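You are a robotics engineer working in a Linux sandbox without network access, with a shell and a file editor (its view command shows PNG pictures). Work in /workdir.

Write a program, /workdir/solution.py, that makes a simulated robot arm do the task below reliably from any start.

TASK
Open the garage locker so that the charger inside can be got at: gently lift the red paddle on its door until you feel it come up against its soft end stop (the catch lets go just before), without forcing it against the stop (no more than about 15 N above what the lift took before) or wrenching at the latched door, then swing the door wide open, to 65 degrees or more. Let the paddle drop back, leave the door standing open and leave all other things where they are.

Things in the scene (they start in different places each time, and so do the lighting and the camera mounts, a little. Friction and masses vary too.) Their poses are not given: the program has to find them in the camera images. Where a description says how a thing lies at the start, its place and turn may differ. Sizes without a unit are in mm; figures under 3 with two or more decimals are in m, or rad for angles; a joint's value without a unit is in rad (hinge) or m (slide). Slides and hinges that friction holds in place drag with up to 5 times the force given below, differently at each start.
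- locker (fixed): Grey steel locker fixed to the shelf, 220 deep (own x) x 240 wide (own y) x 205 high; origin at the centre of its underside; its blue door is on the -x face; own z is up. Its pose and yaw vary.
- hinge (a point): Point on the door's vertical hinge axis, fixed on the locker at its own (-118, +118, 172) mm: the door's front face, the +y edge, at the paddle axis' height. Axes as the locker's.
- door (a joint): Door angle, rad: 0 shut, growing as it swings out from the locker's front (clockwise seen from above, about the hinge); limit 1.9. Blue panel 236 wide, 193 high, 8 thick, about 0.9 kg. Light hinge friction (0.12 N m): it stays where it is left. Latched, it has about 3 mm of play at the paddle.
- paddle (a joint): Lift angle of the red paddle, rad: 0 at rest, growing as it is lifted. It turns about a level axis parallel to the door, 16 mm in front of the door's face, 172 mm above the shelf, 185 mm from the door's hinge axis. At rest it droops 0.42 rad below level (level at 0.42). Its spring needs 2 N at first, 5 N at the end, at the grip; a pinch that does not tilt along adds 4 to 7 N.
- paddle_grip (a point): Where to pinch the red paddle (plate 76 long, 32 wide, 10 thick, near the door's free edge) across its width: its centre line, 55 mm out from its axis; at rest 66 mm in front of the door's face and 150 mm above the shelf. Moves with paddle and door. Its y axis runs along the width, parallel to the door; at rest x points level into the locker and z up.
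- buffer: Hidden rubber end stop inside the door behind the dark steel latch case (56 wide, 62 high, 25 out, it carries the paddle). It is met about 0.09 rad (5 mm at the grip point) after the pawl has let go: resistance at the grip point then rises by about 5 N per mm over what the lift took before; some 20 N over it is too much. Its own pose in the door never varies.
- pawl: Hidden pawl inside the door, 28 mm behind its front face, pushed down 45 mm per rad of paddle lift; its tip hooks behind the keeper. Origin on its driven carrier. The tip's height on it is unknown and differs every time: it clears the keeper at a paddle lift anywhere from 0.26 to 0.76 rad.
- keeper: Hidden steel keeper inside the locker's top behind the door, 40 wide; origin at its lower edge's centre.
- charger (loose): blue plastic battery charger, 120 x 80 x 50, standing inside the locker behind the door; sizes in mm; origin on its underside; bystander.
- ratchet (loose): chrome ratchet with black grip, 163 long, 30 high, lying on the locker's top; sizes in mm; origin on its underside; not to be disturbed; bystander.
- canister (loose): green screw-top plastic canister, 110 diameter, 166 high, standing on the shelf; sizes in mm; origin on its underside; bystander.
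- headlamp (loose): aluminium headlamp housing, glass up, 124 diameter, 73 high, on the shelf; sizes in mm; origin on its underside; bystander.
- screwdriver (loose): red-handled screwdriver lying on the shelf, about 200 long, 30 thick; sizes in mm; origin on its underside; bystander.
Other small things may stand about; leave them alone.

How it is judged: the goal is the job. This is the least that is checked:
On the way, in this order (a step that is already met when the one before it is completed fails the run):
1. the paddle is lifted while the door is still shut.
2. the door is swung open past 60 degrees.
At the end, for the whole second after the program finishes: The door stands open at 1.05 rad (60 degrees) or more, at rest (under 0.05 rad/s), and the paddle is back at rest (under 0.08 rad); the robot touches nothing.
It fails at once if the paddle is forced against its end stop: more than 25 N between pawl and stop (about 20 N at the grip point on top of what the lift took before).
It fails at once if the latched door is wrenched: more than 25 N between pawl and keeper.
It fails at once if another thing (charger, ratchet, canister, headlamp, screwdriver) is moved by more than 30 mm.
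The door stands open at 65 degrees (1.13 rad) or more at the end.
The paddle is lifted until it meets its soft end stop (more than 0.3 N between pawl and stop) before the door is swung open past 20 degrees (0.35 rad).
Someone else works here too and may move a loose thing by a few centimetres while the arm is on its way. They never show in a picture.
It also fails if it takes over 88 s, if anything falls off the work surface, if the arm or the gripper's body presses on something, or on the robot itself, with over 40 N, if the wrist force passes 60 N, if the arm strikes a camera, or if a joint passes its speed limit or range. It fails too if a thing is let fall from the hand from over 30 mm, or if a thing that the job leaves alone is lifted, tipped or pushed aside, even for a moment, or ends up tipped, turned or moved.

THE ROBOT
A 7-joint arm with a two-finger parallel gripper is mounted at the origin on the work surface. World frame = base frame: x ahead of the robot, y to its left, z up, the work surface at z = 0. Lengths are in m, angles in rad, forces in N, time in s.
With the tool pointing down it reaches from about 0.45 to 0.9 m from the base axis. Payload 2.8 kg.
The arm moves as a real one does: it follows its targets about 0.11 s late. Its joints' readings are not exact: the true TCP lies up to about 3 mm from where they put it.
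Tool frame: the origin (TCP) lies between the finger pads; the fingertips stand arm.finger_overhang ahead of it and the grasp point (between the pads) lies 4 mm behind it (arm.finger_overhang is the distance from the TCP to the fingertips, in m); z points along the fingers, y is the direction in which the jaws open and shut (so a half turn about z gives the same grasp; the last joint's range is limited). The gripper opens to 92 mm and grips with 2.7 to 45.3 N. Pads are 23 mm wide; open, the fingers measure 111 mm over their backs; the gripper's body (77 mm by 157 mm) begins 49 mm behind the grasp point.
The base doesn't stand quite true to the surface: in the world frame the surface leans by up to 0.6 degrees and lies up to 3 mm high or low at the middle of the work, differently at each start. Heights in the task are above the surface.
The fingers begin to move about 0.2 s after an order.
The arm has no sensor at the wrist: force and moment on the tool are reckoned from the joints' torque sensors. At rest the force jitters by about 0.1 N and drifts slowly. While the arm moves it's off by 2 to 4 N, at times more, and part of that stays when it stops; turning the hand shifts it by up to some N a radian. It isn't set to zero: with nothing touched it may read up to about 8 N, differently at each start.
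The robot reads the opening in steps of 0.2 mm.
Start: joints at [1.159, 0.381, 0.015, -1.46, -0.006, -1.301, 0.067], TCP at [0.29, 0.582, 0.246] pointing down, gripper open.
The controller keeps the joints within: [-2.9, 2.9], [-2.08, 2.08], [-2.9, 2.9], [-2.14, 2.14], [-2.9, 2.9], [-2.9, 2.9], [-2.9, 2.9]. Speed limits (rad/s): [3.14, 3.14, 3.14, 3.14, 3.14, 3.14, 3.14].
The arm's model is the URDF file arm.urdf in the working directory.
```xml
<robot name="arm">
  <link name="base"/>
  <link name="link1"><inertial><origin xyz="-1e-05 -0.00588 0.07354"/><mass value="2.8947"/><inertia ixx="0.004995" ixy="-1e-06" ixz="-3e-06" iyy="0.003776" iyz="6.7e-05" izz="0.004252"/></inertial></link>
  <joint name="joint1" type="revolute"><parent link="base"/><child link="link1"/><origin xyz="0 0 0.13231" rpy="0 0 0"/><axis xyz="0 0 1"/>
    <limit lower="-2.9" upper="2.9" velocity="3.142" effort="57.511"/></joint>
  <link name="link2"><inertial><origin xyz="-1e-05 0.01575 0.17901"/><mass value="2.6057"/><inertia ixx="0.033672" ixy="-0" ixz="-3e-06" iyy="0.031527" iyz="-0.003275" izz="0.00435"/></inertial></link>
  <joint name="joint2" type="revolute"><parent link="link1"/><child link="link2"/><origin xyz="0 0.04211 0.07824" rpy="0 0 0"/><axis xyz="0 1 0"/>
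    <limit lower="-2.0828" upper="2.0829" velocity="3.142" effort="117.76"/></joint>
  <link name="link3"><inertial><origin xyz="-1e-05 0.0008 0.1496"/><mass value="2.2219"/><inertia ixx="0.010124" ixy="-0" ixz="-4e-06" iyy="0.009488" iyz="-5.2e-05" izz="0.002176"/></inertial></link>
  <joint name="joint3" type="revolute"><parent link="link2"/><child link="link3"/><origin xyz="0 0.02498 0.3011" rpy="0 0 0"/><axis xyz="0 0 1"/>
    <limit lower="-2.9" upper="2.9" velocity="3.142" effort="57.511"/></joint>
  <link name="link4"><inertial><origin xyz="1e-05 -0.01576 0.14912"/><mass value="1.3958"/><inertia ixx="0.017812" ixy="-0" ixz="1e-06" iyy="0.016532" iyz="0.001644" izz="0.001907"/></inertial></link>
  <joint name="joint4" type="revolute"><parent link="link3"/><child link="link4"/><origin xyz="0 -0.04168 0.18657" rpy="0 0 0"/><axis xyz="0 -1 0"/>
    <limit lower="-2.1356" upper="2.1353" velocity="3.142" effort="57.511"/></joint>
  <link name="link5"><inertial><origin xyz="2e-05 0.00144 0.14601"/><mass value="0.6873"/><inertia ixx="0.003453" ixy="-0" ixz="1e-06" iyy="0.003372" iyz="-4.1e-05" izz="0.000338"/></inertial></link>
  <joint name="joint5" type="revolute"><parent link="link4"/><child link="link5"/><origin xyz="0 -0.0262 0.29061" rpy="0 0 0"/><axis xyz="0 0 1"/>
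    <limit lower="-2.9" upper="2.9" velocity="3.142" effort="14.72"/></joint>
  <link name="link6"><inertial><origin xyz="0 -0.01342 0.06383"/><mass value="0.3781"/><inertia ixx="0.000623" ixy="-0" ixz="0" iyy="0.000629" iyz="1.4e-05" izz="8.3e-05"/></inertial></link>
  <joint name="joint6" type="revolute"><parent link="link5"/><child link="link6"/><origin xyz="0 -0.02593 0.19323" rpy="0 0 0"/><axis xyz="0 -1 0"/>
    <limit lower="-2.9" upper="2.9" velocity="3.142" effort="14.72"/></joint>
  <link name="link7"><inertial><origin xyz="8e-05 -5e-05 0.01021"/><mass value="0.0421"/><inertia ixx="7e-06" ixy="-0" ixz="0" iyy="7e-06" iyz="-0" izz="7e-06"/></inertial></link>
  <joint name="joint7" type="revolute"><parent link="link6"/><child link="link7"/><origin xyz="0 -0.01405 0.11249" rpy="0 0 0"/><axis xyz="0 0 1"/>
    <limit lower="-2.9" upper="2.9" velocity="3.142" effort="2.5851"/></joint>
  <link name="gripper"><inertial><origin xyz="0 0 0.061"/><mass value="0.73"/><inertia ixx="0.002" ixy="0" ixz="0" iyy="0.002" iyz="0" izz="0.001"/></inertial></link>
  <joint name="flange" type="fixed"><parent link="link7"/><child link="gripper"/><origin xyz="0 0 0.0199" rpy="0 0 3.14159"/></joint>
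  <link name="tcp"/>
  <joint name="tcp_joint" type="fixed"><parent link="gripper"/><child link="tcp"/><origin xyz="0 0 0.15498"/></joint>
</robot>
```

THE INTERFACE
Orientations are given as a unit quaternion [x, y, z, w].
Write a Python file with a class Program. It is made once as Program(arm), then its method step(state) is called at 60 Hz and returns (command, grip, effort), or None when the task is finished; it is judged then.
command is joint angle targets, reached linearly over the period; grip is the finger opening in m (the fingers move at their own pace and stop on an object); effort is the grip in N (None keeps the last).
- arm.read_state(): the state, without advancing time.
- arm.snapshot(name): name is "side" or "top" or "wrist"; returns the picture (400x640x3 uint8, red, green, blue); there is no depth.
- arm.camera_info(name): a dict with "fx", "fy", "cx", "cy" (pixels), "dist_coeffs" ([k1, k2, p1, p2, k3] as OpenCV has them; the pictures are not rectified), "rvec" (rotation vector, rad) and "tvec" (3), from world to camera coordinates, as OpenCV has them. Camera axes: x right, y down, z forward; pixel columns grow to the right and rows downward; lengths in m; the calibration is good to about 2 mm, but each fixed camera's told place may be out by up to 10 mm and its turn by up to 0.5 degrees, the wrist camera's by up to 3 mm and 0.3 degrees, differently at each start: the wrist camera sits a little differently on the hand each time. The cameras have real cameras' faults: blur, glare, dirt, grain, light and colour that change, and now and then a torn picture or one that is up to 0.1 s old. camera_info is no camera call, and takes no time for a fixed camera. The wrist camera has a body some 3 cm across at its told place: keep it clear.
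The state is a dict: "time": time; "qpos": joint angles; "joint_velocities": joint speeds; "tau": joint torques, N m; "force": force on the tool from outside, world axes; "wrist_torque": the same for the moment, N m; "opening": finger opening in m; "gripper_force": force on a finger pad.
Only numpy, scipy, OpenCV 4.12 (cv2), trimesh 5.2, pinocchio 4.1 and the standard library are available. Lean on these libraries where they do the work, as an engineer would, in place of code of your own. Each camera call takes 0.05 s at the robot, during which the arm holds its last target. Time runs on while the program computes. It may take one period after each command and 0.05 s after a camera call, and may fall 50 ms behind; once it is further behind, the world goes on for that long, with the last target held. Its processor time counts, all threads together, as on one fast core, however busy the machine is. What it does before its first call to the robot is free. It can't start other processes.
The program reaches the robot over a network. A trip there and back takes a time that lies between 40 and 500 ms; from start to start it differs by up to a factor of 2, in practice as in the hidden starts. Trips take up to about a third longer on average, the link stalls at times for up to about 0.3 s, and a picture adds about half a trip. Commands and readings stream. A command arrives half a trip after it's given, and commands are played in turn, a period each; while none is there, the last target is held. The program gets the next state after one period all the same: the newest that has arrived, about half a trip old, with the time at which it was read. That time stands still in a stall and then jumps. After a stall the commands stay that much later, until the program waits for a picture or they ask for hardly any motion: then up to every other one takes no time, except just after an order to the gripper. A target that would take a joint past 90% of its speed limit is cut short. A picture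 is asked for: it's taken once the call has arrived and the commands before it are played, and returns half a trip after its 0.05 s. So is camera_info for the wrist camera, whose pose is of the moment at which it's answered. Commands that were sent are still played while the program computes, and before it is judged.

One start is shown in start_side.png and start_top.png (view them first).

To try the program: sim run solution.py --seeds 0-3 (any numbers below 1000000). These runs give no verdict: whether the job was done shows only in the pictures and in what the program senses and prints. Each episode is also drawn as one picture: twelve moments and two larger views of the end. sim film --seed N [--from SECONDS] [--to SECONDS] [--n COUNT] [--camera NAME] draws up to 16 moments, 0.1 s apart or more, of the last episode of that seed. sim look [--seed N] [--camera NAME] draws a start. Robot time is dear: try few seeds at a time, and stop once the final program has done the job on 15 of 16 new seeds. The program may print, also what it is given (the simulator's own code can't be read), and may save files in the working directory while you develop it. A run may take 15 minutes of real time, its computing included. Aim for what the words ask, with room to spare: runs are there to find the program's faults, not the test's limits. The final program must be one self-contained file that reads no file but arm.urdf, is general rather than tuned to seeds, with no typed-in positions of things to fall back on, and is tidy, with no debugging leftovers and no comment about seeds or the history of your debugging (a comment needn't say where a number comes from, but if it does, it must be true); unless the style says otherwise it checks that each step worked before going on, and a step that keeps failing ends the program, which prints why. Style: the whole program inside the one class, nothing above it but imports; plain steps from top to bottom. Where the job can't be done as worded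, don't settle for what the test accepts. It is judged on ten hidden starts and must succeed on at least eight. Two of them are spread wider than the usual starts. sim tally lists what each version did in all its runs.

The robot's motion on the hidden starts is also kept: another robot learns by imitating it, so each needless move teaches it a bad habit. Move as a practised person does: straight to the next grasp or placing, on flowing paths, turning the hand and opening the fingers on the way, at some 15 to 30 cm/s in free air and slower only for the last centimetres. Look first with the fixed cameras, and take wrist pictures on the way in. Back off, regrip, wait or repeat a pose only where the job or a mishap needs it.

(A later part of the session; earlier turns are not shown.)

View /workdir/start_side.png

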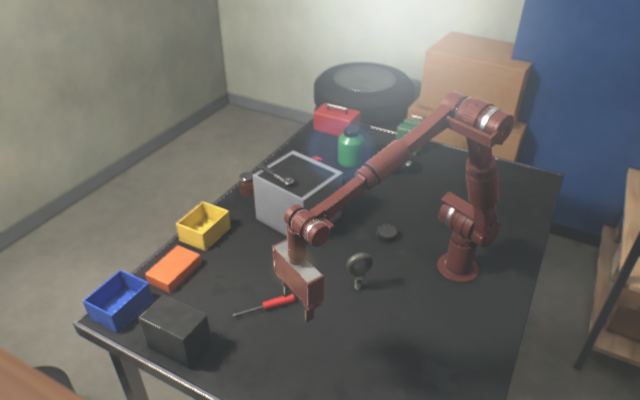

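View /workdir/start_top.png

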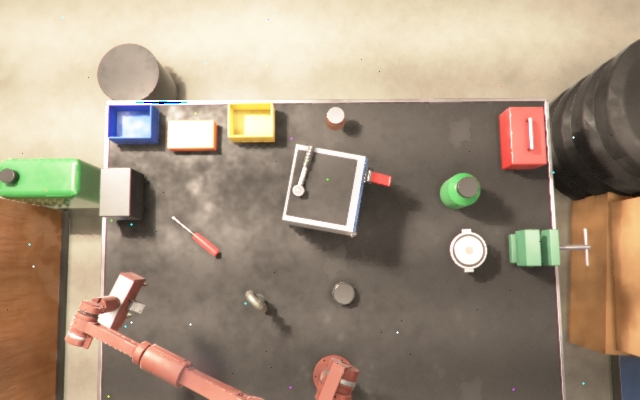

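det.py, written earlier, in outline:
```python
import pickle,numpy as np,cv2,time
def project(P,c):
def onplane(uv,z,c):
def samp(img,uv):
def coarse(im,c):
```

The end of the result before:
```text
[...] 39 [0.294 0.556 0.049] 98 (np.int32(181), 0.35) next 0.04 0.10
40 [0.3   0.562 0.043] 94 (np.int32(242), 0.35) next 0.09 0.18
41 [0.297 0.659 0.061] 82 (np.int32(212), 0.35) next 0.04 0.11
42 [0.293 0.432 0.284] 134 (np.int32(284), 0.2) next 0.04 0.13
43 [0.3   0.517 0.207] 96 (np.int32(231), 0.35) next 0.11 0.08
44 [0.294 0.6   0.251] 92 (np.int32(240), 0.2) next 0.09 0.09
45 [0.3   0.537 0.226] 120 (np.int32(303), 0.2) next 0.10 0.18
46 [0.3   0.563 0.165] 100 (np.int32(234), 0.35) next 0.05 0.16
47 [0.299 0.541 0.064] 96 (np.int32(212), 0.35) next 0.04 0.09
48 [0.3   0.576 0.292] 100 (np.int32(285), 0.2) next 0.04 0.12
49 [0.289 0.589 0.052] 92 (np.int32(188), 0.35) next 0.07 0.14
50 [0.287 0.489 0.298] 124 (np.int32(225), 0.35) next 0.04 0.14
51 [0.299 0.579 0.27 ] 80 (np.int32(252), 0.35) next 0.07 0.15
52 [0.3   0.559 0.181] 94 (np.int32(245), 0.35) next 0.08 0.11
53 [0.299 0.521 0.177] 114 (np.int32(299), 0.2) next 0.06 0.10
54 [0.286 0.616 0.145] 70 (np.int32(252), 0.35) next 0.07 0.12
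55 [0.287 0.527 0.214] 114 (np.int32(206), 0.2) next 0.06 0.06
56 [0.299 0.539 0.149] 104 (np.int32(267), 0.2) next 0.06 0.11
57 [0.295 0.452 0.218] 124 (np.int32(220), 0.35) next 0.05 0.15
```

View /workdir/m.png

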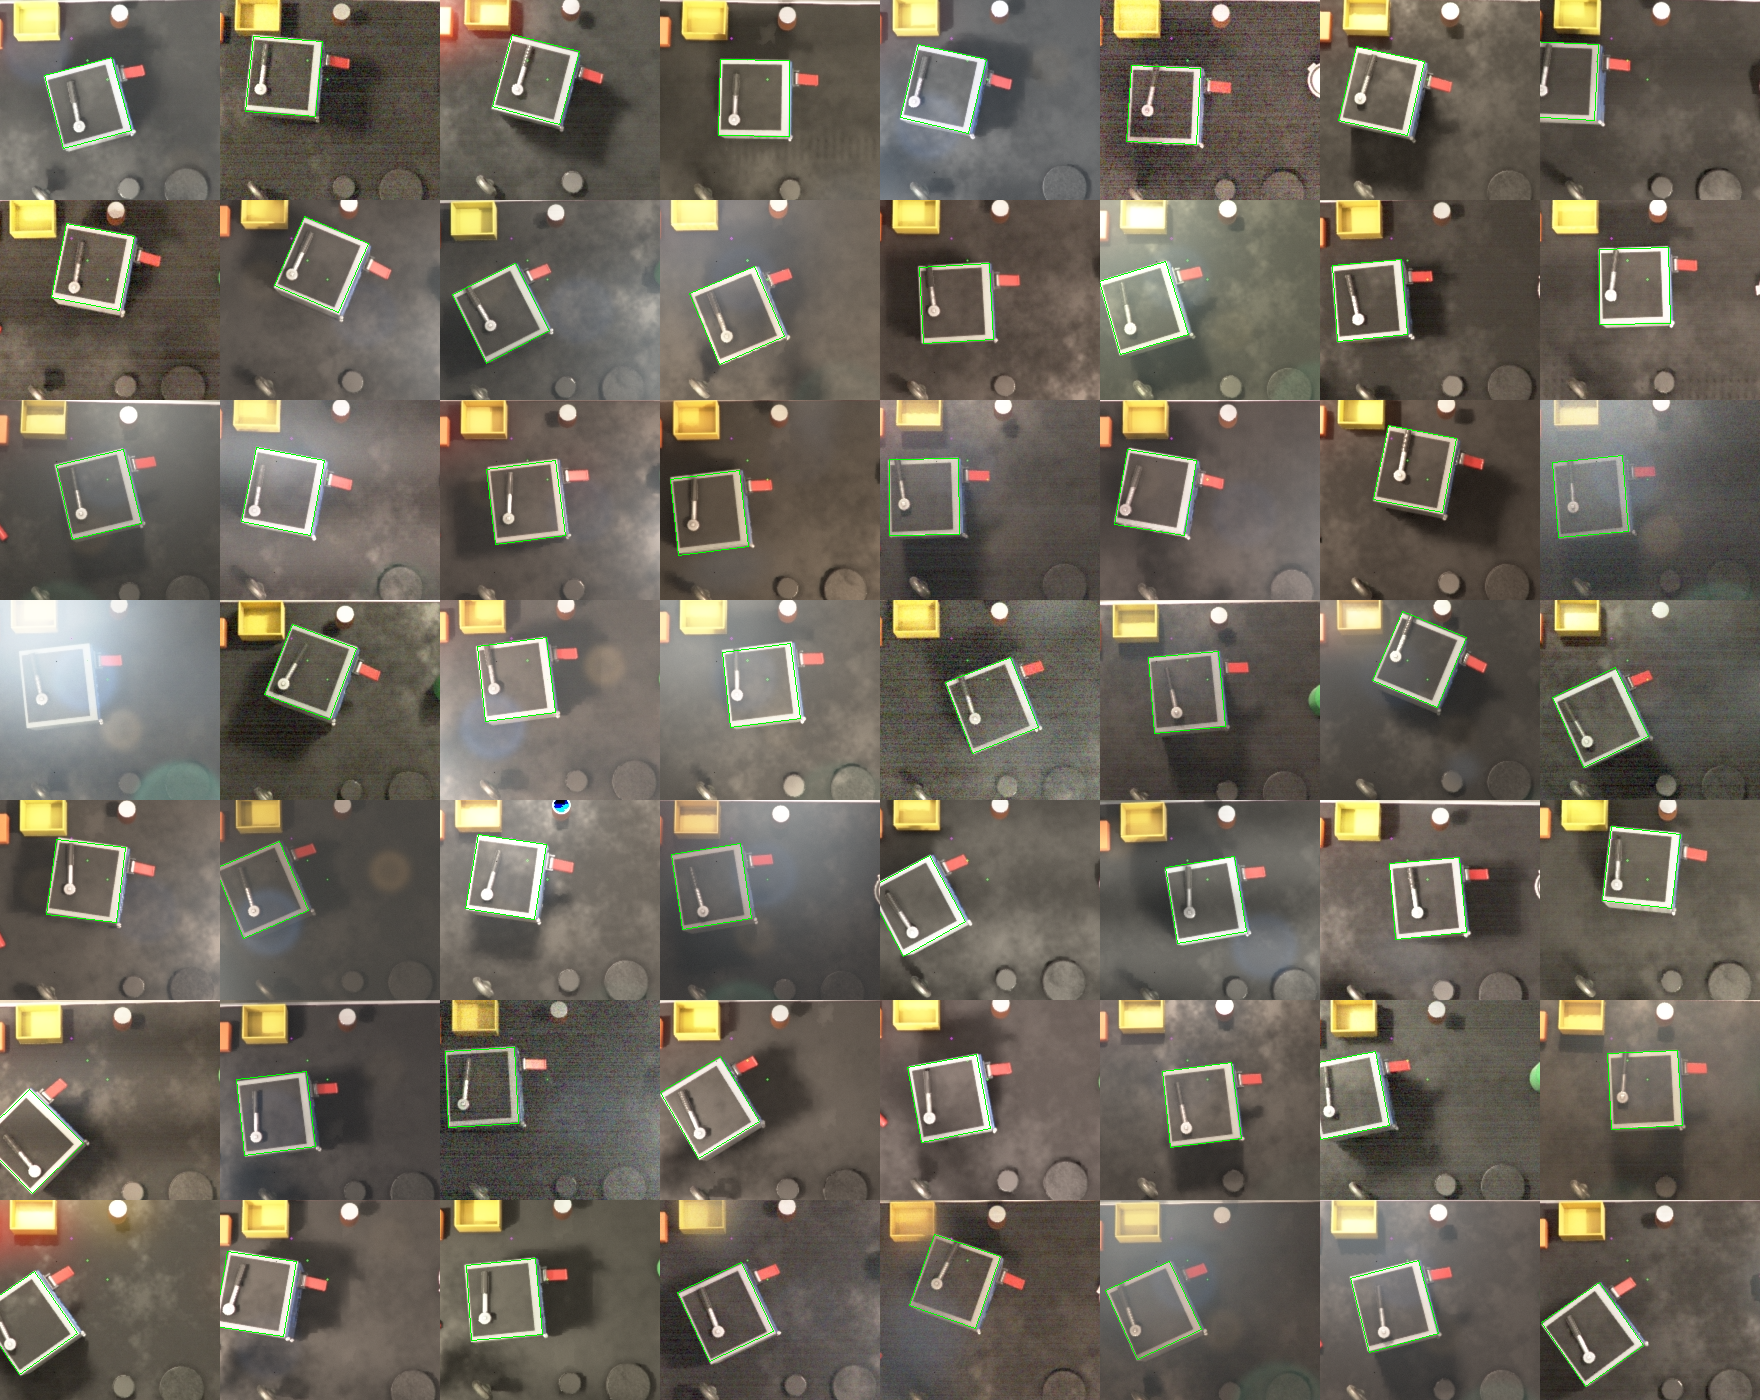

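```bash
cd /workdir; cat > reach.py <<'E'
import numpy as np,pinocchio as pin
from scipy.spatial.transform import Rotation as Ro
np.set_printoptions(precision=2,suppress=True,linewidth=150)
m=pin.buildModelFromUrdf('arm.urdf');d=m.createData();f=m.getFrameId('tcp')
Rz=lambda a:Ro.from_rotvec([0,0,a]).as_matrix();Ry=lambda a:Ro.from_rotvec([0,a,0]).as_matrix()
def pose(L,door,lift,tilt,r=.055):
    R=Rz(L[2]);h=np.r_[L[:2],0]+R@[-.118,.118,.172];Rd=R@Rz(-door)
    p=h+Rd@([-.016,-.185,0]+Ry(lift-.42)@[-r,0,0])
    Rt=Rd@Ry(-tilt)@np.diag([1,-1,-1.]);return p+Rt[:,2]*.004,Rt
def ik(p,R,q,n=30):
    for _ in range(n):
        J=pin.computeFrameJacobian(m,d,q,f,pin.LOCAL_WORLD_ALIGNED);pin.framesForwardKinematics(m,d,q);T=d.oMf[f]
        e=np.r_[p-T.translation,pin.log3(R@T.rotation.T)];Ji=np.linalg.pinv(J)
        q=q+Ji@e*.7+(np.eye(7)-Ji@J)@(np.array([0,0,-q[2],0,0,0,0]))*.3
    return q
if __name__=='__main__':
  q0=np.array([0,.38,0,-1.46,0,-1.3,0.])
  for L in np.load('poses.npy'):
    if L[2]>4: continue
    q=q0.copy();q[6]=-1.2;q=ik(*pose(L,0,0,.42),q);o=[]
    qa=q.copy()
    for a in np.linspace(0,1.27,6): q=ik(*pose(L,a,0,.42),q)
    for lift,tilt in[(0,.42),(0,.25),(0,.1),(0,0),(.3,.12),(.3,0)]: o.append(ik(*pose(L,1.27,lift,tilt),q)[3])
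    print(L,qa,np.array(o),q)
E
python3 reach.py
```

```text
[0.55 0.11 1.82] [-0.19  0.58  0.   -1.4   0.39 -1.36 -2.12] [-1.94 -1.9  -1.86 -1.83 -1.85 -1.82] [-0.55  0.21 -0.   -1.94  0.5  -0.86 -1.4 ]
[0.63 0.18 1.47] [-0.13  0.54  0.   -1.47  0.46 -1.18 -1.78] [-2.19 -2.11 -2.03 -1.97 -2.03 -1.96] [-0.27 -0.   -0.   -2.19  0.33 -0.6  -0.71]
[0.62 0.08 1.29] [-0.3   0.47  0.   -1.57  0.46 -1.15 -1.8 ] [-2.26 -2.18 -2.1  -2.05 -2.1  -2.04] [-0.46 -0.08 -0.   -2.26  0.34 -0.61 -0.72]
[0.56 0.09 1.54] [-0.28  0.49  0.   -1.54  0.43 -1.24 -1.98] [-2.14 -2.09 -2.03 -1.99 -2.03 -1.98] [-0.59  0.03 -0.   -2.14  0.47 -0.74 -1.17]
[0.59 0.18 1.33] [-0.15  0.39  0.   -1.69  0.48 -1.07 -1.71] [-2.38 -2.29 -2.21 -2.15 -2.21 -2.14] [-0.21 -0.21  0.   -2.38  0.2  -0.57 -0.4 ]
[0.54 0.18 1.5 ] [-0.14  0.39  0.   -1.69  0.46 -1.14 -1.86] [-2.32 -2.25 -2.18 -2.14 -2.18 -2.13] [-0.37 -0.15  0.   -2.32  0.39 -0.66 -0.87]
[0.59 0.19 1.33] [-0.14  0.38  0.   -1.71  0.48 -1.06 -1.71] [-2.39 -2.3  -2.22 -2.17 -2.22 -2.16] [-0.2  -0.23  0.   -2.39  0.19 -0.58 -0.39]
[0.62 0.31 1.5 ] [ 0.07  0.51  0.   -1.51  0.47 -1.11 -1.64] [-2.26 -2.16 -2.07 -2.01 -2.07 -2.  ] [ 0.06 -0.06  0.   -2.26  0.14 -0.53 -0.27]
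[0.66 0.09 1.36] [-0.27  0.57  0.   -1.42  0.45 -1.21 -1.8 ] [-2.14 -2.06 -1.98 -1.92 -1.98 -1.92] [-0.42  0.04 -0.   -2.14  0.35 -0.62 -0.77]
[0.67 0.06 1.15] [-0.32  0.49  0.   -1.55  0.47 -1.11 -1.68] [-2.28 -2.18 -2.1  -2.04 -2.1  -2.03] [-0.36 -0.08  0.   -2.28  0.19 -0.55 -0.39]
[0.52 0.19 2.02] [-0.02  0.59  0.   -1.39  0.38 -1.37 -2.16] [-1.91 -1.87 -1.83 -1.8  -1.83 -1.79] [-0.39  0.23 -0.   -1.91  0.5  -0.88 -1.44]
[0.51 0.14 1.95] [-0.11  0.56  0.   -1.44  0.38 -1.36 -2.18] [-1.93 -1.9  -1.86 -1.84 -1.85 -1.83] [-0.5   0.21 -0.   -1.93  0.5  -0.9  -1.48]
[0.55 0.14 1.61] [-0.19  0.47  0.   -1.58  0.44 -1.22 -1.97] [-2.18 -2.12 -2.06 -2.02 -2.06 -2.01] [-0.49 -0.   -0.   -2.18  0.47 -0.73 -1.14]
[0.53 0.25 1.85] [ 0.02  0.54  0.   -1.47  0.42 -1.27 -1.99] [-2.09 -2.03 -1.97 -1.93 -1.97 -1.92] [-0.28  0.08 -0.   -2.09  0.47 -0.75 -1.18]
[0.56 0.23 1.64] [-0.05  0.48  0.   -1.56  0.45 -1.19 -1.88] [-2.21 -2.14 -2.07 -2.03 -2.07 -2.02] [-0.28 -0.03 -0.   -2.21  0.41 -0.66 -0.94]
[0.6  0.08 1.57] [-0.26  0.57  0.   -1.42  0.42 -1.29 -1.98] [-2.05 -1.99 -1.93 -1.89 -1.93 -1.88] [-0.55  0.12 -0.   -2.05  0.47 -0.74 -1.16]
[0.57 0.07 1.78] [-0.24  0.63  0.   -1.32  0.38 -1.39 -2.12] [-1.88 -1.84 -1.79 -1.76 -1.79 -1.75] [-0.58  0.25 -0.   -1.88  0.49 -0.87 -1.39]
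[0.59 0.18 1.36] [-0.15  0.4   0.   -1.69  0.48 -1.08 -1.74] [-2.36 -2.28 -2.2  -2.15 -2.2  -2.14] [-0.24 -0.2   0.   -2.37  0.24 -0.59 -0.5 ]
[0.55 0.11 1.68] [-0.21  0.52  0.   -1.5   0.42 -1.28 -2.04] [-2.08 -2.03 -1.98 -1.94 -1.97 -1.93] [-0.55  0.09 -0.   -2.08  0.49 -0.79 -1.28]
[0.52 0.23 1.68] [-0.05  0.43  0.   -1.64  0.45 -1.18 -1.92] [-2.25 -2.19 -2.13 -2.09 -2.13 -2.08] [-0.32 -0.08 -0.   -2.25  0.44 -0.69 -1.02]
[0.57 0.24 1.57] [-0.03  0.46  0.   -1.59  0.46 -1.15 -1.81] [-2.27 -2.19 -2.11 -2.06 -2.11 -2.05] [-0.2  -0.09 -0.   -2.27  0.34 -0.62 -0.74]
[0.58 0.21 1.4 ] [-0.11  0.4   0.   -1.68  0.48 -1.08 -1.73] [-2.36 -2.27 -2.19 -2.14 -2.19 -2.13] [-0.19 -0.19  0.   -2.36  0.23 -0.58 -0.49]
[0.66 0.08 1.36] [-0.28  0.57  0.   -1.43  0.45 -1.21 -1.81] [-2.14 -2.06 -1.98 -1.93 -1.99 -1.92] [-0.44  0.04 -0.   -2.14  0.36 -0.62 -0.8 ]
[0.57 0.22 1.64] [-0.05  0.5   0.   -1.53  0.45 -1.2  -1.88] [-2.19 -2.12 -2.05 -2.   -2.05 -1.99] [-0.28 -0.01 -0.   -2.19  0.41 -0.66 -0.94]
[0.65 0.09 1.19] [-0.28  0.45  0.   -1.61  0.48 -1.09 -1.69] [-2.32 -2.23 -2.14 -2.08 -2.14 -2.08] [-0.32 -0.13  0.   -2.32  0.18 -0.55 -0.37]
[0.62 0.14 1.68] [-0.16  0.64  0.   -1.31  0.42 -1.33 -1.96] [-1.98 -1.91 -1.85 -1.8  -1.85 -1.8 ] [-0.42  0.18 -0.   -1.98  0.46 -0.75 -1.13]
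[0.6  0.06 1.68] [-0.26  0.64  0.   -1.31  0.4  -1.37 -2.05] [-1.91 -1.86 -1.81 -1.77 -1.81 -1.76] [-0.58  0.23 -0.   -1.91  0.48 -0.82 -1.29]
[0.54 0.03 1.92] [-0.26  0.65  0.   -1.3   0.34 -1.45 -2.27] [-1.75 -1.72 -1.7  -1.68 -1.69 -1.67] [-0.65  0.35 -0.   -1.75  0.49 -0.98 -1.56]
[0.58 0.11 1.64] [-0.22  0.56  0.   -1.44  0.42 -1.29 -2.  ] [-2.05 -1.99 -1.94 -1.9  -1.93 -1.89] [-0.52  0.12 -0.   -2.05  0.48 -0.76 -1.21]
[0.69 0.07 1.15] [-0.31  0.51  0.   -1.51  0.47 -1.12 -1.66] [-2.25 -2.15 -2.07 -2.01 -2.07 -2.  ] [-0.33 -0.05  0.   -2.25  0.17 -0.54 -0.34]
[0.5  0.19 1.99] [-0.02  0.55  0.   -1.45  0.39 -1.34 -2.14] [-1.97 -1.93 -1.89 -1.86 -1.89 -1.85] [-0.4   0.18 -0.   -1.97  0.5  -0.86 -1.43]
[0.62 0.11 1.43] [-0.24  0.52  0.   -1.5   0.45 -1.2  -1.85] [-2.18 -2.11 -2.03 -1.99 -2.04 -1.98] [-0.45  0.   -0.   -2.18  0.4  -0.65 -0.89]
[0.59 0.25 1.95] [ 0.04  0.7   0.   -1.21  0.4  -1.39 -2.01] [-1.87 -1.81 -1.75 -1.71 -1.75 -1.7 ] [-0.24  0.26 -0.   -1.87  0.47 -0.8  -1.22]
[0.63 0.17 1.4 ] [-0.15  0.5   0.   -1.53  0.46 -1.14 -1.75] [-2.25 -2.16 -2.08 -2.02 -2.08 -2.01] [-0.26 -0.06 -0.   -2.25  0.28 -0.58 -0.59]
[0.6  0.22 1.71] [-0.04  0.6   0.   -1.38  0.43 -1.27 -1.9 ] [-2.06 -1.99 -1.92 -1.88 -1.92 -1.87] [-0.28  0.11 -0.   -2.06  0.43 -0.69 -1.02]
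[0.54 0.27 2.06] [ 0.09  0.65  0.   -1.29  0.39 -1.38 -2.07] [-1.89 -1.84 -1.79 -1.75 -1.78 -1.74] [-0.23  0.25 -0.   -1.89  0.49 -0.84 -1.32]
[0.56 0.05 1.71] [-0.29  0.58  0.   -1.4   0.39 -1.36 -2.12] [-1.94 -1.9  -1.86 -1.83 -1.85 -1.82] [-0.65  0.2  -0.   -1.94  0.5  -0.86 -1.4 ]
[0.56 0.04 1.64] [-0.32  0.56  0.   -1.43  0.4  -1.33 -2.09] [-1.99 -1.94 -1.9  -1.87 -1.89 -1.86] [-0.67  0.17 -0.   -1.99  0.5  -0.83 -1.35]
[0.66 0.06 1.43] [-0.29  0.62  0.   -1.34  0.43 -1.28 -1.87] [-2.05 -1.97 -1.9  -1.85 -1.9  -1.84] [-0.51  0.12 -0.   -2.05  0.41 -0.68 -0.95]
[0.43 0.28 2.34] [ 0.22  0.57  0.   -1.43  0.36 -1.38 -2.23] [-1.89 -1.86 -1.83 -1.81 -1.82 -1.8 ] [-0.19  0.25 -0.   -1.89  0.5  -0.93 -1.54]
[0.52 0.21 1.68] [-0.08  0.43  0.   -1.64  0.45 -1.19 -1.94] [-2.24 -2.18 -2.12 -2.08 -2.12 -2.07] [-0.37 -0.07 -0.   -2.24  0.45 -0.71 -1.09]
[0.6  0.25 1.61] [-0.02  0.53  0.   -1.48  0.45 -1.19 -1.8 ] [-2.18 -2.1  -2.03 -1.97 -2.03 -1.96] [-0.18  0.   -0.   -2.18  0.35 -0.62 -0.77]
[0.54 0.23 2.09] [ 0.05  0.66  0.   -1.28  0.38 -1.41 -2.14] [-1.83 -1.79 -1.75 -1.72 -1.75 -1.71] [-0.3   0.29 -0.   -1.83  0.49 -0.89 -1.41]
[0.56 0.16 1.75] [-0.12  0.56  0.   -1.44  0.42 -1.29 -2.01] [-2.05 -1.99 -1.94 -1.9  -1.94 -1.89] [-0.43  0.12 -0.   -2.05  0.48 -0.77 -1.22]
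[0.54 0.06 1.68] [-0.29  0.53  0.   -1.48  0.4  -1.31 -2.1 ] [-2.02 -1.98 -1.94 -1.9  -1.93 -1.89] [-0.65  0.14 -0.   -2.02  0.5  -0.83 -1.37]
[0.58 0.29 1.75] [ 0.06  0.56  0.   -1.43  0.44 -1.23 -1.85] [-2.13 -2.05 -1.98 -1.93 -1.98 -1.92] [-0.13  0.05 -0.   -2.13  0.4  -0.65 -0.89]
[0.59 0.05 1.61] [-0.3   0.59  0.   -1.39  0.41 -1.33 -2.04] [-1.99 -1.94 -1.89 -1.85 -1.88 -1.84] [-0.62  0.17 -0.   -1.99  0.49 -0.79 -1.27]
[0.49 0.3  2.16] [ 0.17  0.61  0.   -1.37  0.39 -1.36 -2.11] [-1.93 -1.88 -1.84 -1.8  -1.83 -1.79] [-0.18  0.22 -0.   -1.92  0.5  -0.85 -1.37]
[0.58 0.27 1.4 ] [-0.    0.38  0.   -1.71  0.49 -1.03 -1.65] [-2.41 -2.31 -2.22 -2.16 -2.22 -2.15] [ 0.02 -0.23  0.   -2.41  0.08 -0.55 -0.16]
[0.56 0.18 1.64] [-0.12  0.49  0.   -1.54  0.44 -1.22 -1.93] [-2.17 -2.11 -2.04 -2.   -2.04 -1.99] [-0.39  0.01 -0.   -2.17  0.45 -0.7  -1.07]
[0.52 0.18 1.99] [-0.05  0.59  0.   -1.4   0.38 -1.37 -2.15] [-1.92 -1.88 -1.84 -1.81 -1.84 -1.8 ] [-0.42  0.22 -0.   -1.92  0.5  -0.88 -1.44]
[0.62 0.15 1.22] [-0.21  0.39  0.   -1.69  0.48 -1.05 -1.67] [-2.39 -2.3  -2.21 -2.16 -2.21 -2.15] [-0.22 -0.22  0.   -2.39  0.13 -0.56 -0.26]
[0.53 0.21 1.99] [ 0.01  0.59  0.   -1.39  0.39 -1.35 -2.1 ] [-1.94 -1.9  -1.85 -1.82 -1.85 -1.81] [-0.34  0.2  -0.   -1.94  0.5  -0.85 -1.37]
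[0.54 0.15 1.82] [-0.13  0.55  0.   -1.46  0.4  -1.32 -2.08] [-2.01 -1.97 -1.92 -1.89 -1.92 -1.88] [-0.48  0.15 -0.   -2.01  0.5  -0.82 -1.34]
[0.45 0.22 2.16] [ 0.07  0.53  0.   -1.5   0.37 -1.36 -2.22] [-1.94 -1.92 -1.89 -1.87 -1.88 -1.86] [-0.35  0.2  -0.   -1.94  0.51 -0.92 -1.54]
```

```bash
cd /workdir; { sed '/^if __name__/,$d' det.py; sed '/^if __name__/,$d' reach.py; cat <<'E'
import os
class Program:
    def __init__(s,arm):
        s.arm=arm;s.g=s.run();s.out=[]
    def step(s,st):
        s.st=st
        return next(s.g,None)
    def go(s,p,R,T,up=0):
        pin.framesForwardKinematics(m,d,s.q);p0=d.oMf[f].translation.copy();R0=d.oMf[f].rotation.copy();w=pin.log3(R@R0.T)
        n=int(T*60)
        for i in range(1,n+1):
            u=i/n;u=u*u*(3-2*u)
            s.q=ik(p0+(p-p0)*u+np.array([0,0,up*4*u*(1-u)]),pin.exp3(w*u)@R0,s.q,3);yield s.q,.064,None
        for i in range(15): yield s.q,.064,None
    def snap(s):
        s.out.append((s.arm.snapshot('wrist'),s.arm.camera_info('wrist'),s.arm.read_state(),s.q.copy()))
    def run(s):
        s.q=s.st['qpos'].copy();top=(s.arm.snapshot('top'),s.arm.camera_info('top'))
        L=np.array(coarse(*top)[0][1:4]);print(L)
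        p,R=pose(L,0,0,.42);Z=Rz(L[2])
        yield from s.go(p+Z@[.03,.03,.18],R,3.2,.05);s.snap()
        yield from s.go(p+Z@[0,0,.09],R,1);s.snap()
        R2=pose(L,0,0,1.)[1]
        yield from s.go(p+Z@[-.12,0.03,.12],R2,1.5);s.snap()
        pickle.dump(dict(L=L,top=top,w=s.out),open('d/w_%d.pkl'%(L[0]*1e5),'wb'))
E
} > ex.py; sim run ex.py --seeds 0-3; python3 -c "
import pickle,glob,cv2,numpy as np
cv2.imwrite('m.png',np.vstack([np.hstack([w[0][...,::-1] for w in pickle.load(open(f,'rb'))['w']]) for f in sorted(glob.glob('d/w_*'))]))"
```

View /workdir/m.png

```text
seed 0: ran (9.05 s, 0.15 s of it while the program computed)
  peaks (forces smoothed over 0.04 s; joint_speed as a share of its limit): {'wrist_N': 0.64, 'joint_speed': 0.29}
  printed:
    [0.62 0.17 1.47]
seed 1: ran (9.26 s, 0.14 s of it while the program computed)
  peaks (forces smoothed over 0.04 s; joint_speed as a share of its limit): {'wrist_N': 1.1, 'joint_speed': 0.36}
  printed:
    [0.55 0.11 1.82]
seed 2: ran (9.01 s, 0.21 s of it while the program computed)
  peaks (forces smoothed over 0.04 s; joint_speed as a share of its limit): {'wrist_N': 0.75, 'joint_speed': 0.3}
  printed:
    [0.64 0.16 1.5 ]
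seed 3: ran (9.55 s, 0.18 s of it while the program computed)
  peaks (forces smoothed over 0.04 s; joint_speed as a share of its limit): {'wrist_N': 0.66, 'joint_speed': 0.31}
  printed:
    [0.6  0.08 1.33]
seed 0 drawn, picture: /workdir/pics/film_6_0.png
seed 1 drawn, picture: /workdir/pics/film_6_1.png
seed 2 drawn, picture: /workdir/pics/film_6_2.png
seed 3 drawn, picture: /workdir/pics/film_6_3.png
4 run
```

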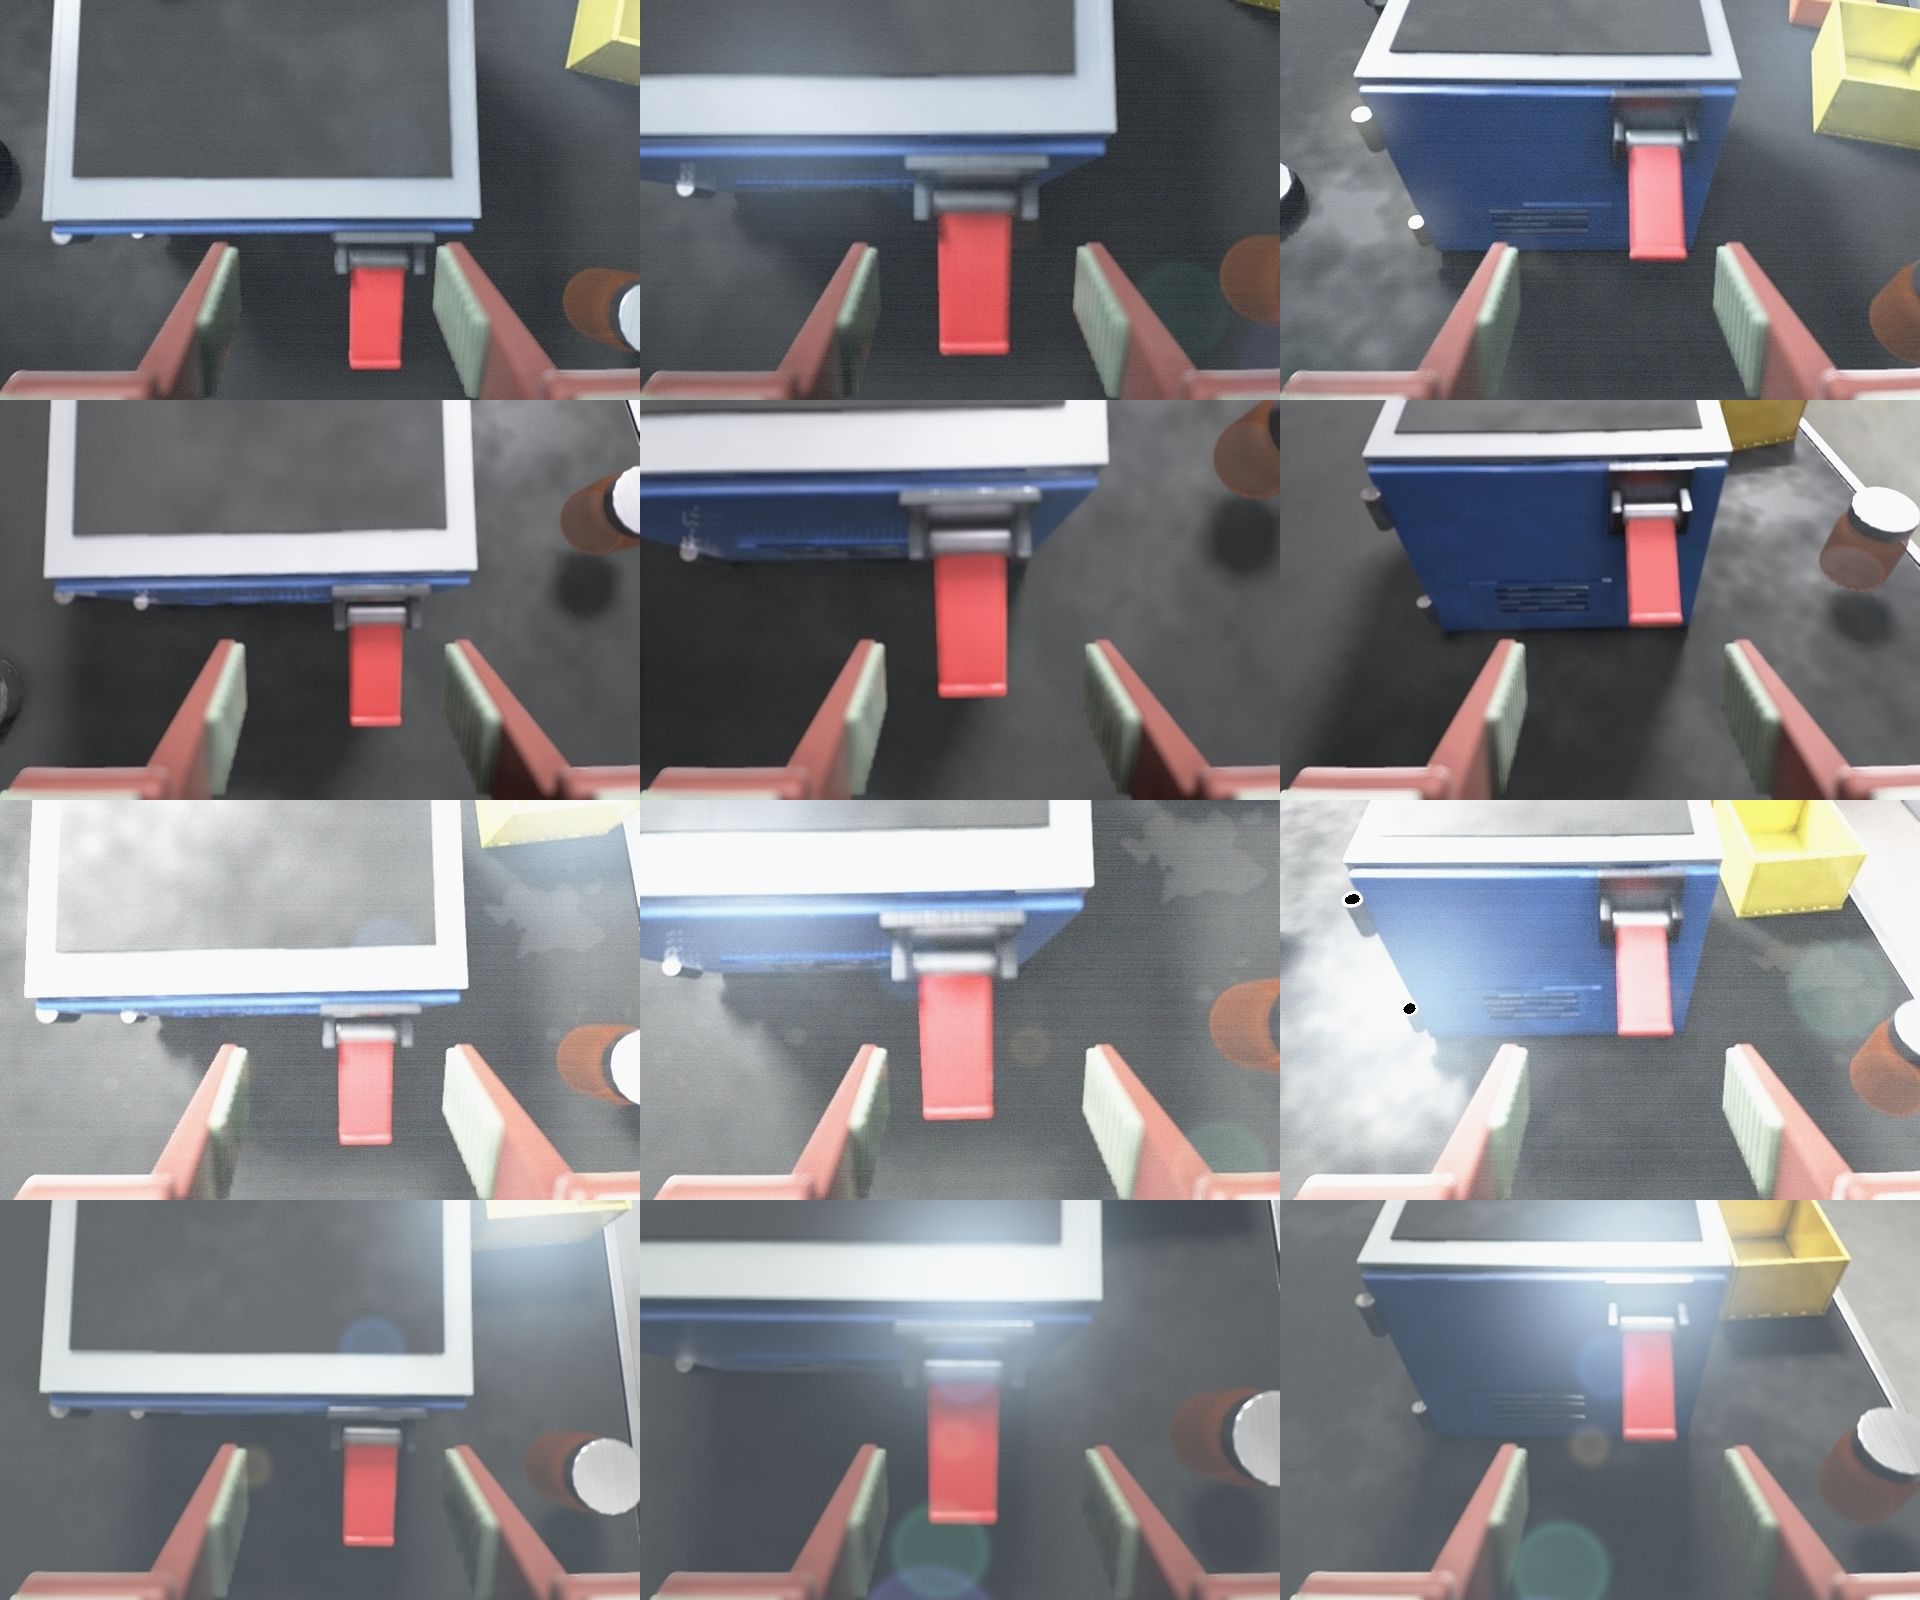

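```bash
cd /workdir; cat > fit.py <<'E'
import pickle,glob,numpy as np,cv2
from det import *
from scipy.optimize import least_squares
np.set_printoptions(precision=2,suppress=True,linewidth=170)
def world(L,P):
    C,S=np.cos(L[3]),np.sin(L[3]);return P@np.array([[C,S,0],[-S,C,0],[0,0,1]])+L[:3]
def pad(r,y,h): return [-.134-r*np.cos(.42)-h*np.sin(.42),-.067+y,.172-r*np.sin(.42)+h*np.cos(.42)]
T=.205;M=.206
# start,end,channel ; bright side is on the left seen from above
E={'front':([-.11,.11,T],[-.11,-.11,T],0),'right':([-.1,-.12,T],[.05,-.12,T],0),'left':([.05,.12,T],[-.1,.12,T],0),
'mfront':([-.086,-.095,M],[-.086,.095,M],0),'mright':([.05,-.106,M],[-.078,-.106,M],0),'mleft':([-.078,.106,M],[.05,.106,M],0),
'pright':(pad(.068,-.016,.005),pad(.02,-.016,.005),1),'pleft':(pad(.02,.016,.005),pad(.068,.016,.005),1),'tip':(pad(.076,.011,.005),pad(.076,-.011,.005),1)}
def edges(L,im,c,R):
    f=cv2.GaussianBlur(im.astype('f4'),(0,0),1.2);ch=[f.mean(2),f[...,0]-f[...,1]];out={}
    for k,(a,b,h) in E.items():
        a,b=np.array(a),np.array(b);P=np.linspace(a,b,20);n=np.cross([0,0,1],b-a);n/=np.linalg.norm(n)
        uv=project(world(L,P),c);dn=project(world(L,P+n*.001),c)-uv
        ok=(uv>8).all(1)&(uv<[632,392]).all(1)
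        s=np.arange(-R,R+.01,.1);pr=samp(ch[h],uv[:,None]+s[None,:,None]*dn[:,None]);g=cv2.GaussianBlur(np.gradient(pr,axis=1),(0,0),3,sigmaY=.01)
        o=s[g.argmax(1)];out[k]=(P[ok],(uv+o[:,None]*dn)[ok],n,o[ok],dn[ok])
    return out
def fit(L,im,c,use):
    for R in (9,4,3):
        e=edges(L,im,c,R)
        def res(x):
            r=[]
            for k in use:
                P,uv,n,o,dn=e[k]
                if len(P)<2: continue
                t=uv*0+project(world(L,P[-1:]),c)-project(world(L,P[:1]),c);t/=np.linalg.norm(t,axis=1)[:,None]
                r.append(((project(world(x,P),c)-uv)*np.c_[-t[:,1],t[:,0]]).sum(1))
            return np.concatenate(r+[[x[2]/.01]])
        L=least_squares(res,L,loss='soft_l1',f_scale=.7,x_scale=[1,1,1,5]).x
    return L,edges(L,im,c,3)
if __name__=='__main__':
  V=[]
  for fn in sorted(glob.glob('d/w_*')):
    o=pickle.load(open(fn,'rb'));L=np.r_[o['L'][:2],0,o['L'][2]];print('top',L*1000);row=[]
    im,c=o['w'][0][:2];f=im.astype('f4');n,lab,st,ce=cv2.connectedComponentsWithStats((f[...,0]-f[...,1]>60).astype('u1'))
    i=min([i for i in range(1,n) if st[i,4]>2000],key=lambda i:np.hypot(*(ce[i]-[375,290])));L[:2]+=(onplane(ce[i],.159,c)-world(L,np.array(pad(.043,0,.005))))[:2]
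    for j,(im,c,st,q) in enumerate(o['w']):
        L1,e=fit(L,im,c,['front','right','left']+(['pright','pleft'] if j==1 else []));
        if j==0:L=L1
        print(L1*1000,{k:round(float(np.median(v[3])),1) for k,v in e.items() if len(v[3])}, (st['qpos']-q)*1000)
        im=im[...,::-1].copy()
        for v in e.values():
            for u in v[1]: cv2.circle(im,tuple(u.round().astype(int)),1,(0,255,0))
        row.append(im)
    V.append(np.hstack(row))
  cv2.imwrite('m.png',np.vstack(V))
E
python3 fit.py
```

```text
top [ 548.67  106.23    0.   1815.14]
[ 551.44   84.95    0.84 1819.67] {'front': 0.0, 'right': 0.0, 'left': 0.0, 'mfront': 2.1, 'mright': -1.0, 'mleft': -1.2, 'pright': 0.9, 'pleft': -1.0, 'tip': -0.5} [-0.3  -0.19 -0.01 -0.06 -0.18  0.04 -0.53]
[ 550.9    85.48    1.45 1820.14] {'front': -0.1, 'right': -0.1, 'mfront': 2.1, 'mright': -0.7, 'pright': 0.1, 'pleft': 0.0, 'tip': 0.4} [-0.9  -0.15  0.34 -1.25 -0.17  0.01 -0.01]
[ 551.36   83.23   -1.02 1813.63] {'front': 0.1, 'right': 0.0, 'left': 0.0, 'mfront': 1.7, 'mright': -1.2, 'mleft': -2.0, 'pright': -0.5, 'pleft': -0.8, 'tip': 1.5} [-0.86 -0.14  0.18  0.13 -0.12  0.01 -0.06]
top [ 602.83   81.24    0.   1326.45]
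[ 598.88   88.17    0.8  1349.02] {'front': 0.0, 'right': 0.0, 'left': 0.0, 'mfront': 1.4, 'mright': -2.1, 'mleft': -1.1, 'pright': 0.7, 'pleft': -1.0, 'tip': 0.1} [ 3.36 -0.14  0.18 -0.06  0.04 -0.01 -0.34]
[ 597.62   86.9     2.24 1350.8 ] {'front': 0.0, 'right': 0.1, 'mfront': 2.1, 'pright': 0.0, 'pleft': 0.0, 'tip': 0.9} [ 0.23 -0.13  0.22  0.04  0.31  0.01 -0.08]
[ 596.96   84.98   -1.04 1356.57] {'front': 0.1, 'right': 0.0, 'left': 0.0, 'mfront': 1.6, 'mright': -3.0, 'mleft': -1.2, 'pright': 1.5, 'pleft': -2.6, 'tip': 1.3} [ 1.76 -0.19  0.07 -0.14  0.33 -0.01 -0.04]
top [ 616.63  170.99    0.   1466.08]
[ 603.47  167.12    6.32 1491.01] {'front': 0.0, 'right': 0.0, 'left': 0.0, 'mfront': -0.0, 'mright': -3.0, 'mleft': -2.5, 'pright': 0.4, 'pleft': -2.2, 'tip': 0.4} [ 3.41 -0.22  0.3  -0.11  0.07  0.   -0.4 ]
[ 602.37  164.48    9.51 1491.34] {'front': 0.0, 'right': 0.5, 'mfront': 1.2, 'pright': -0.1, 'pleft': -0.1, 'tip': 3.0} [-1.22 -0.13  0.33  0.03  0.    0.03 -0.06]
[ 601.63  163.2     3.29 1494.35] {'front': -0.0, 'right': 0.0, 'left': 0.0, 'mfront': -0.5, 'mright': -3.0, 'mleft': -3.0, 'pright': 0.4, 'pleft': -3.0, 'tip': 2.0} [ 3.1  -0.2   0.15 -0.13  0.39  0.01 -0.  ]
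top [ 639.43  163.91    0.   1500.98]
[ 634.04  159.48    0.04 1497.91] {'front': 0.0, 'right': 0.0, 'left': 0.0, 'mfront': 1.8, 'mright': -1.7, 'mleft': -1.0, 'pright': 0.8, 'pleft': -0.7, 'tip': 0.4} [ 3.3  -0.21  0.38 -0.07  0.13 -0.   -0.4 ]
[ 633.73  158.03   -0.66 1495.8 ] {'front': 0.0, 'right': -0.2, 'mfront': 2.2, 'mright': -1.5, 'pright': 0.1, 'pleft': 0.1, 'tip': 0.5} [-0.39 -0.12  0.44 -0.02  0.25  0.03 -0.05]
[ 634.96  155.24   -0.11 1496.41] {'front': 0.1, 'right': 0.0, 'left': 0.0, 'mfront': 0.4, 'mright': -3.0, 'mleft': -1.0, 'pright': 3.0, 'pleft': -2.6, 'tip': 3.0} [ 2.24 -0.2   0.22 -0.14  0.29 -0.   -0.  ]
```

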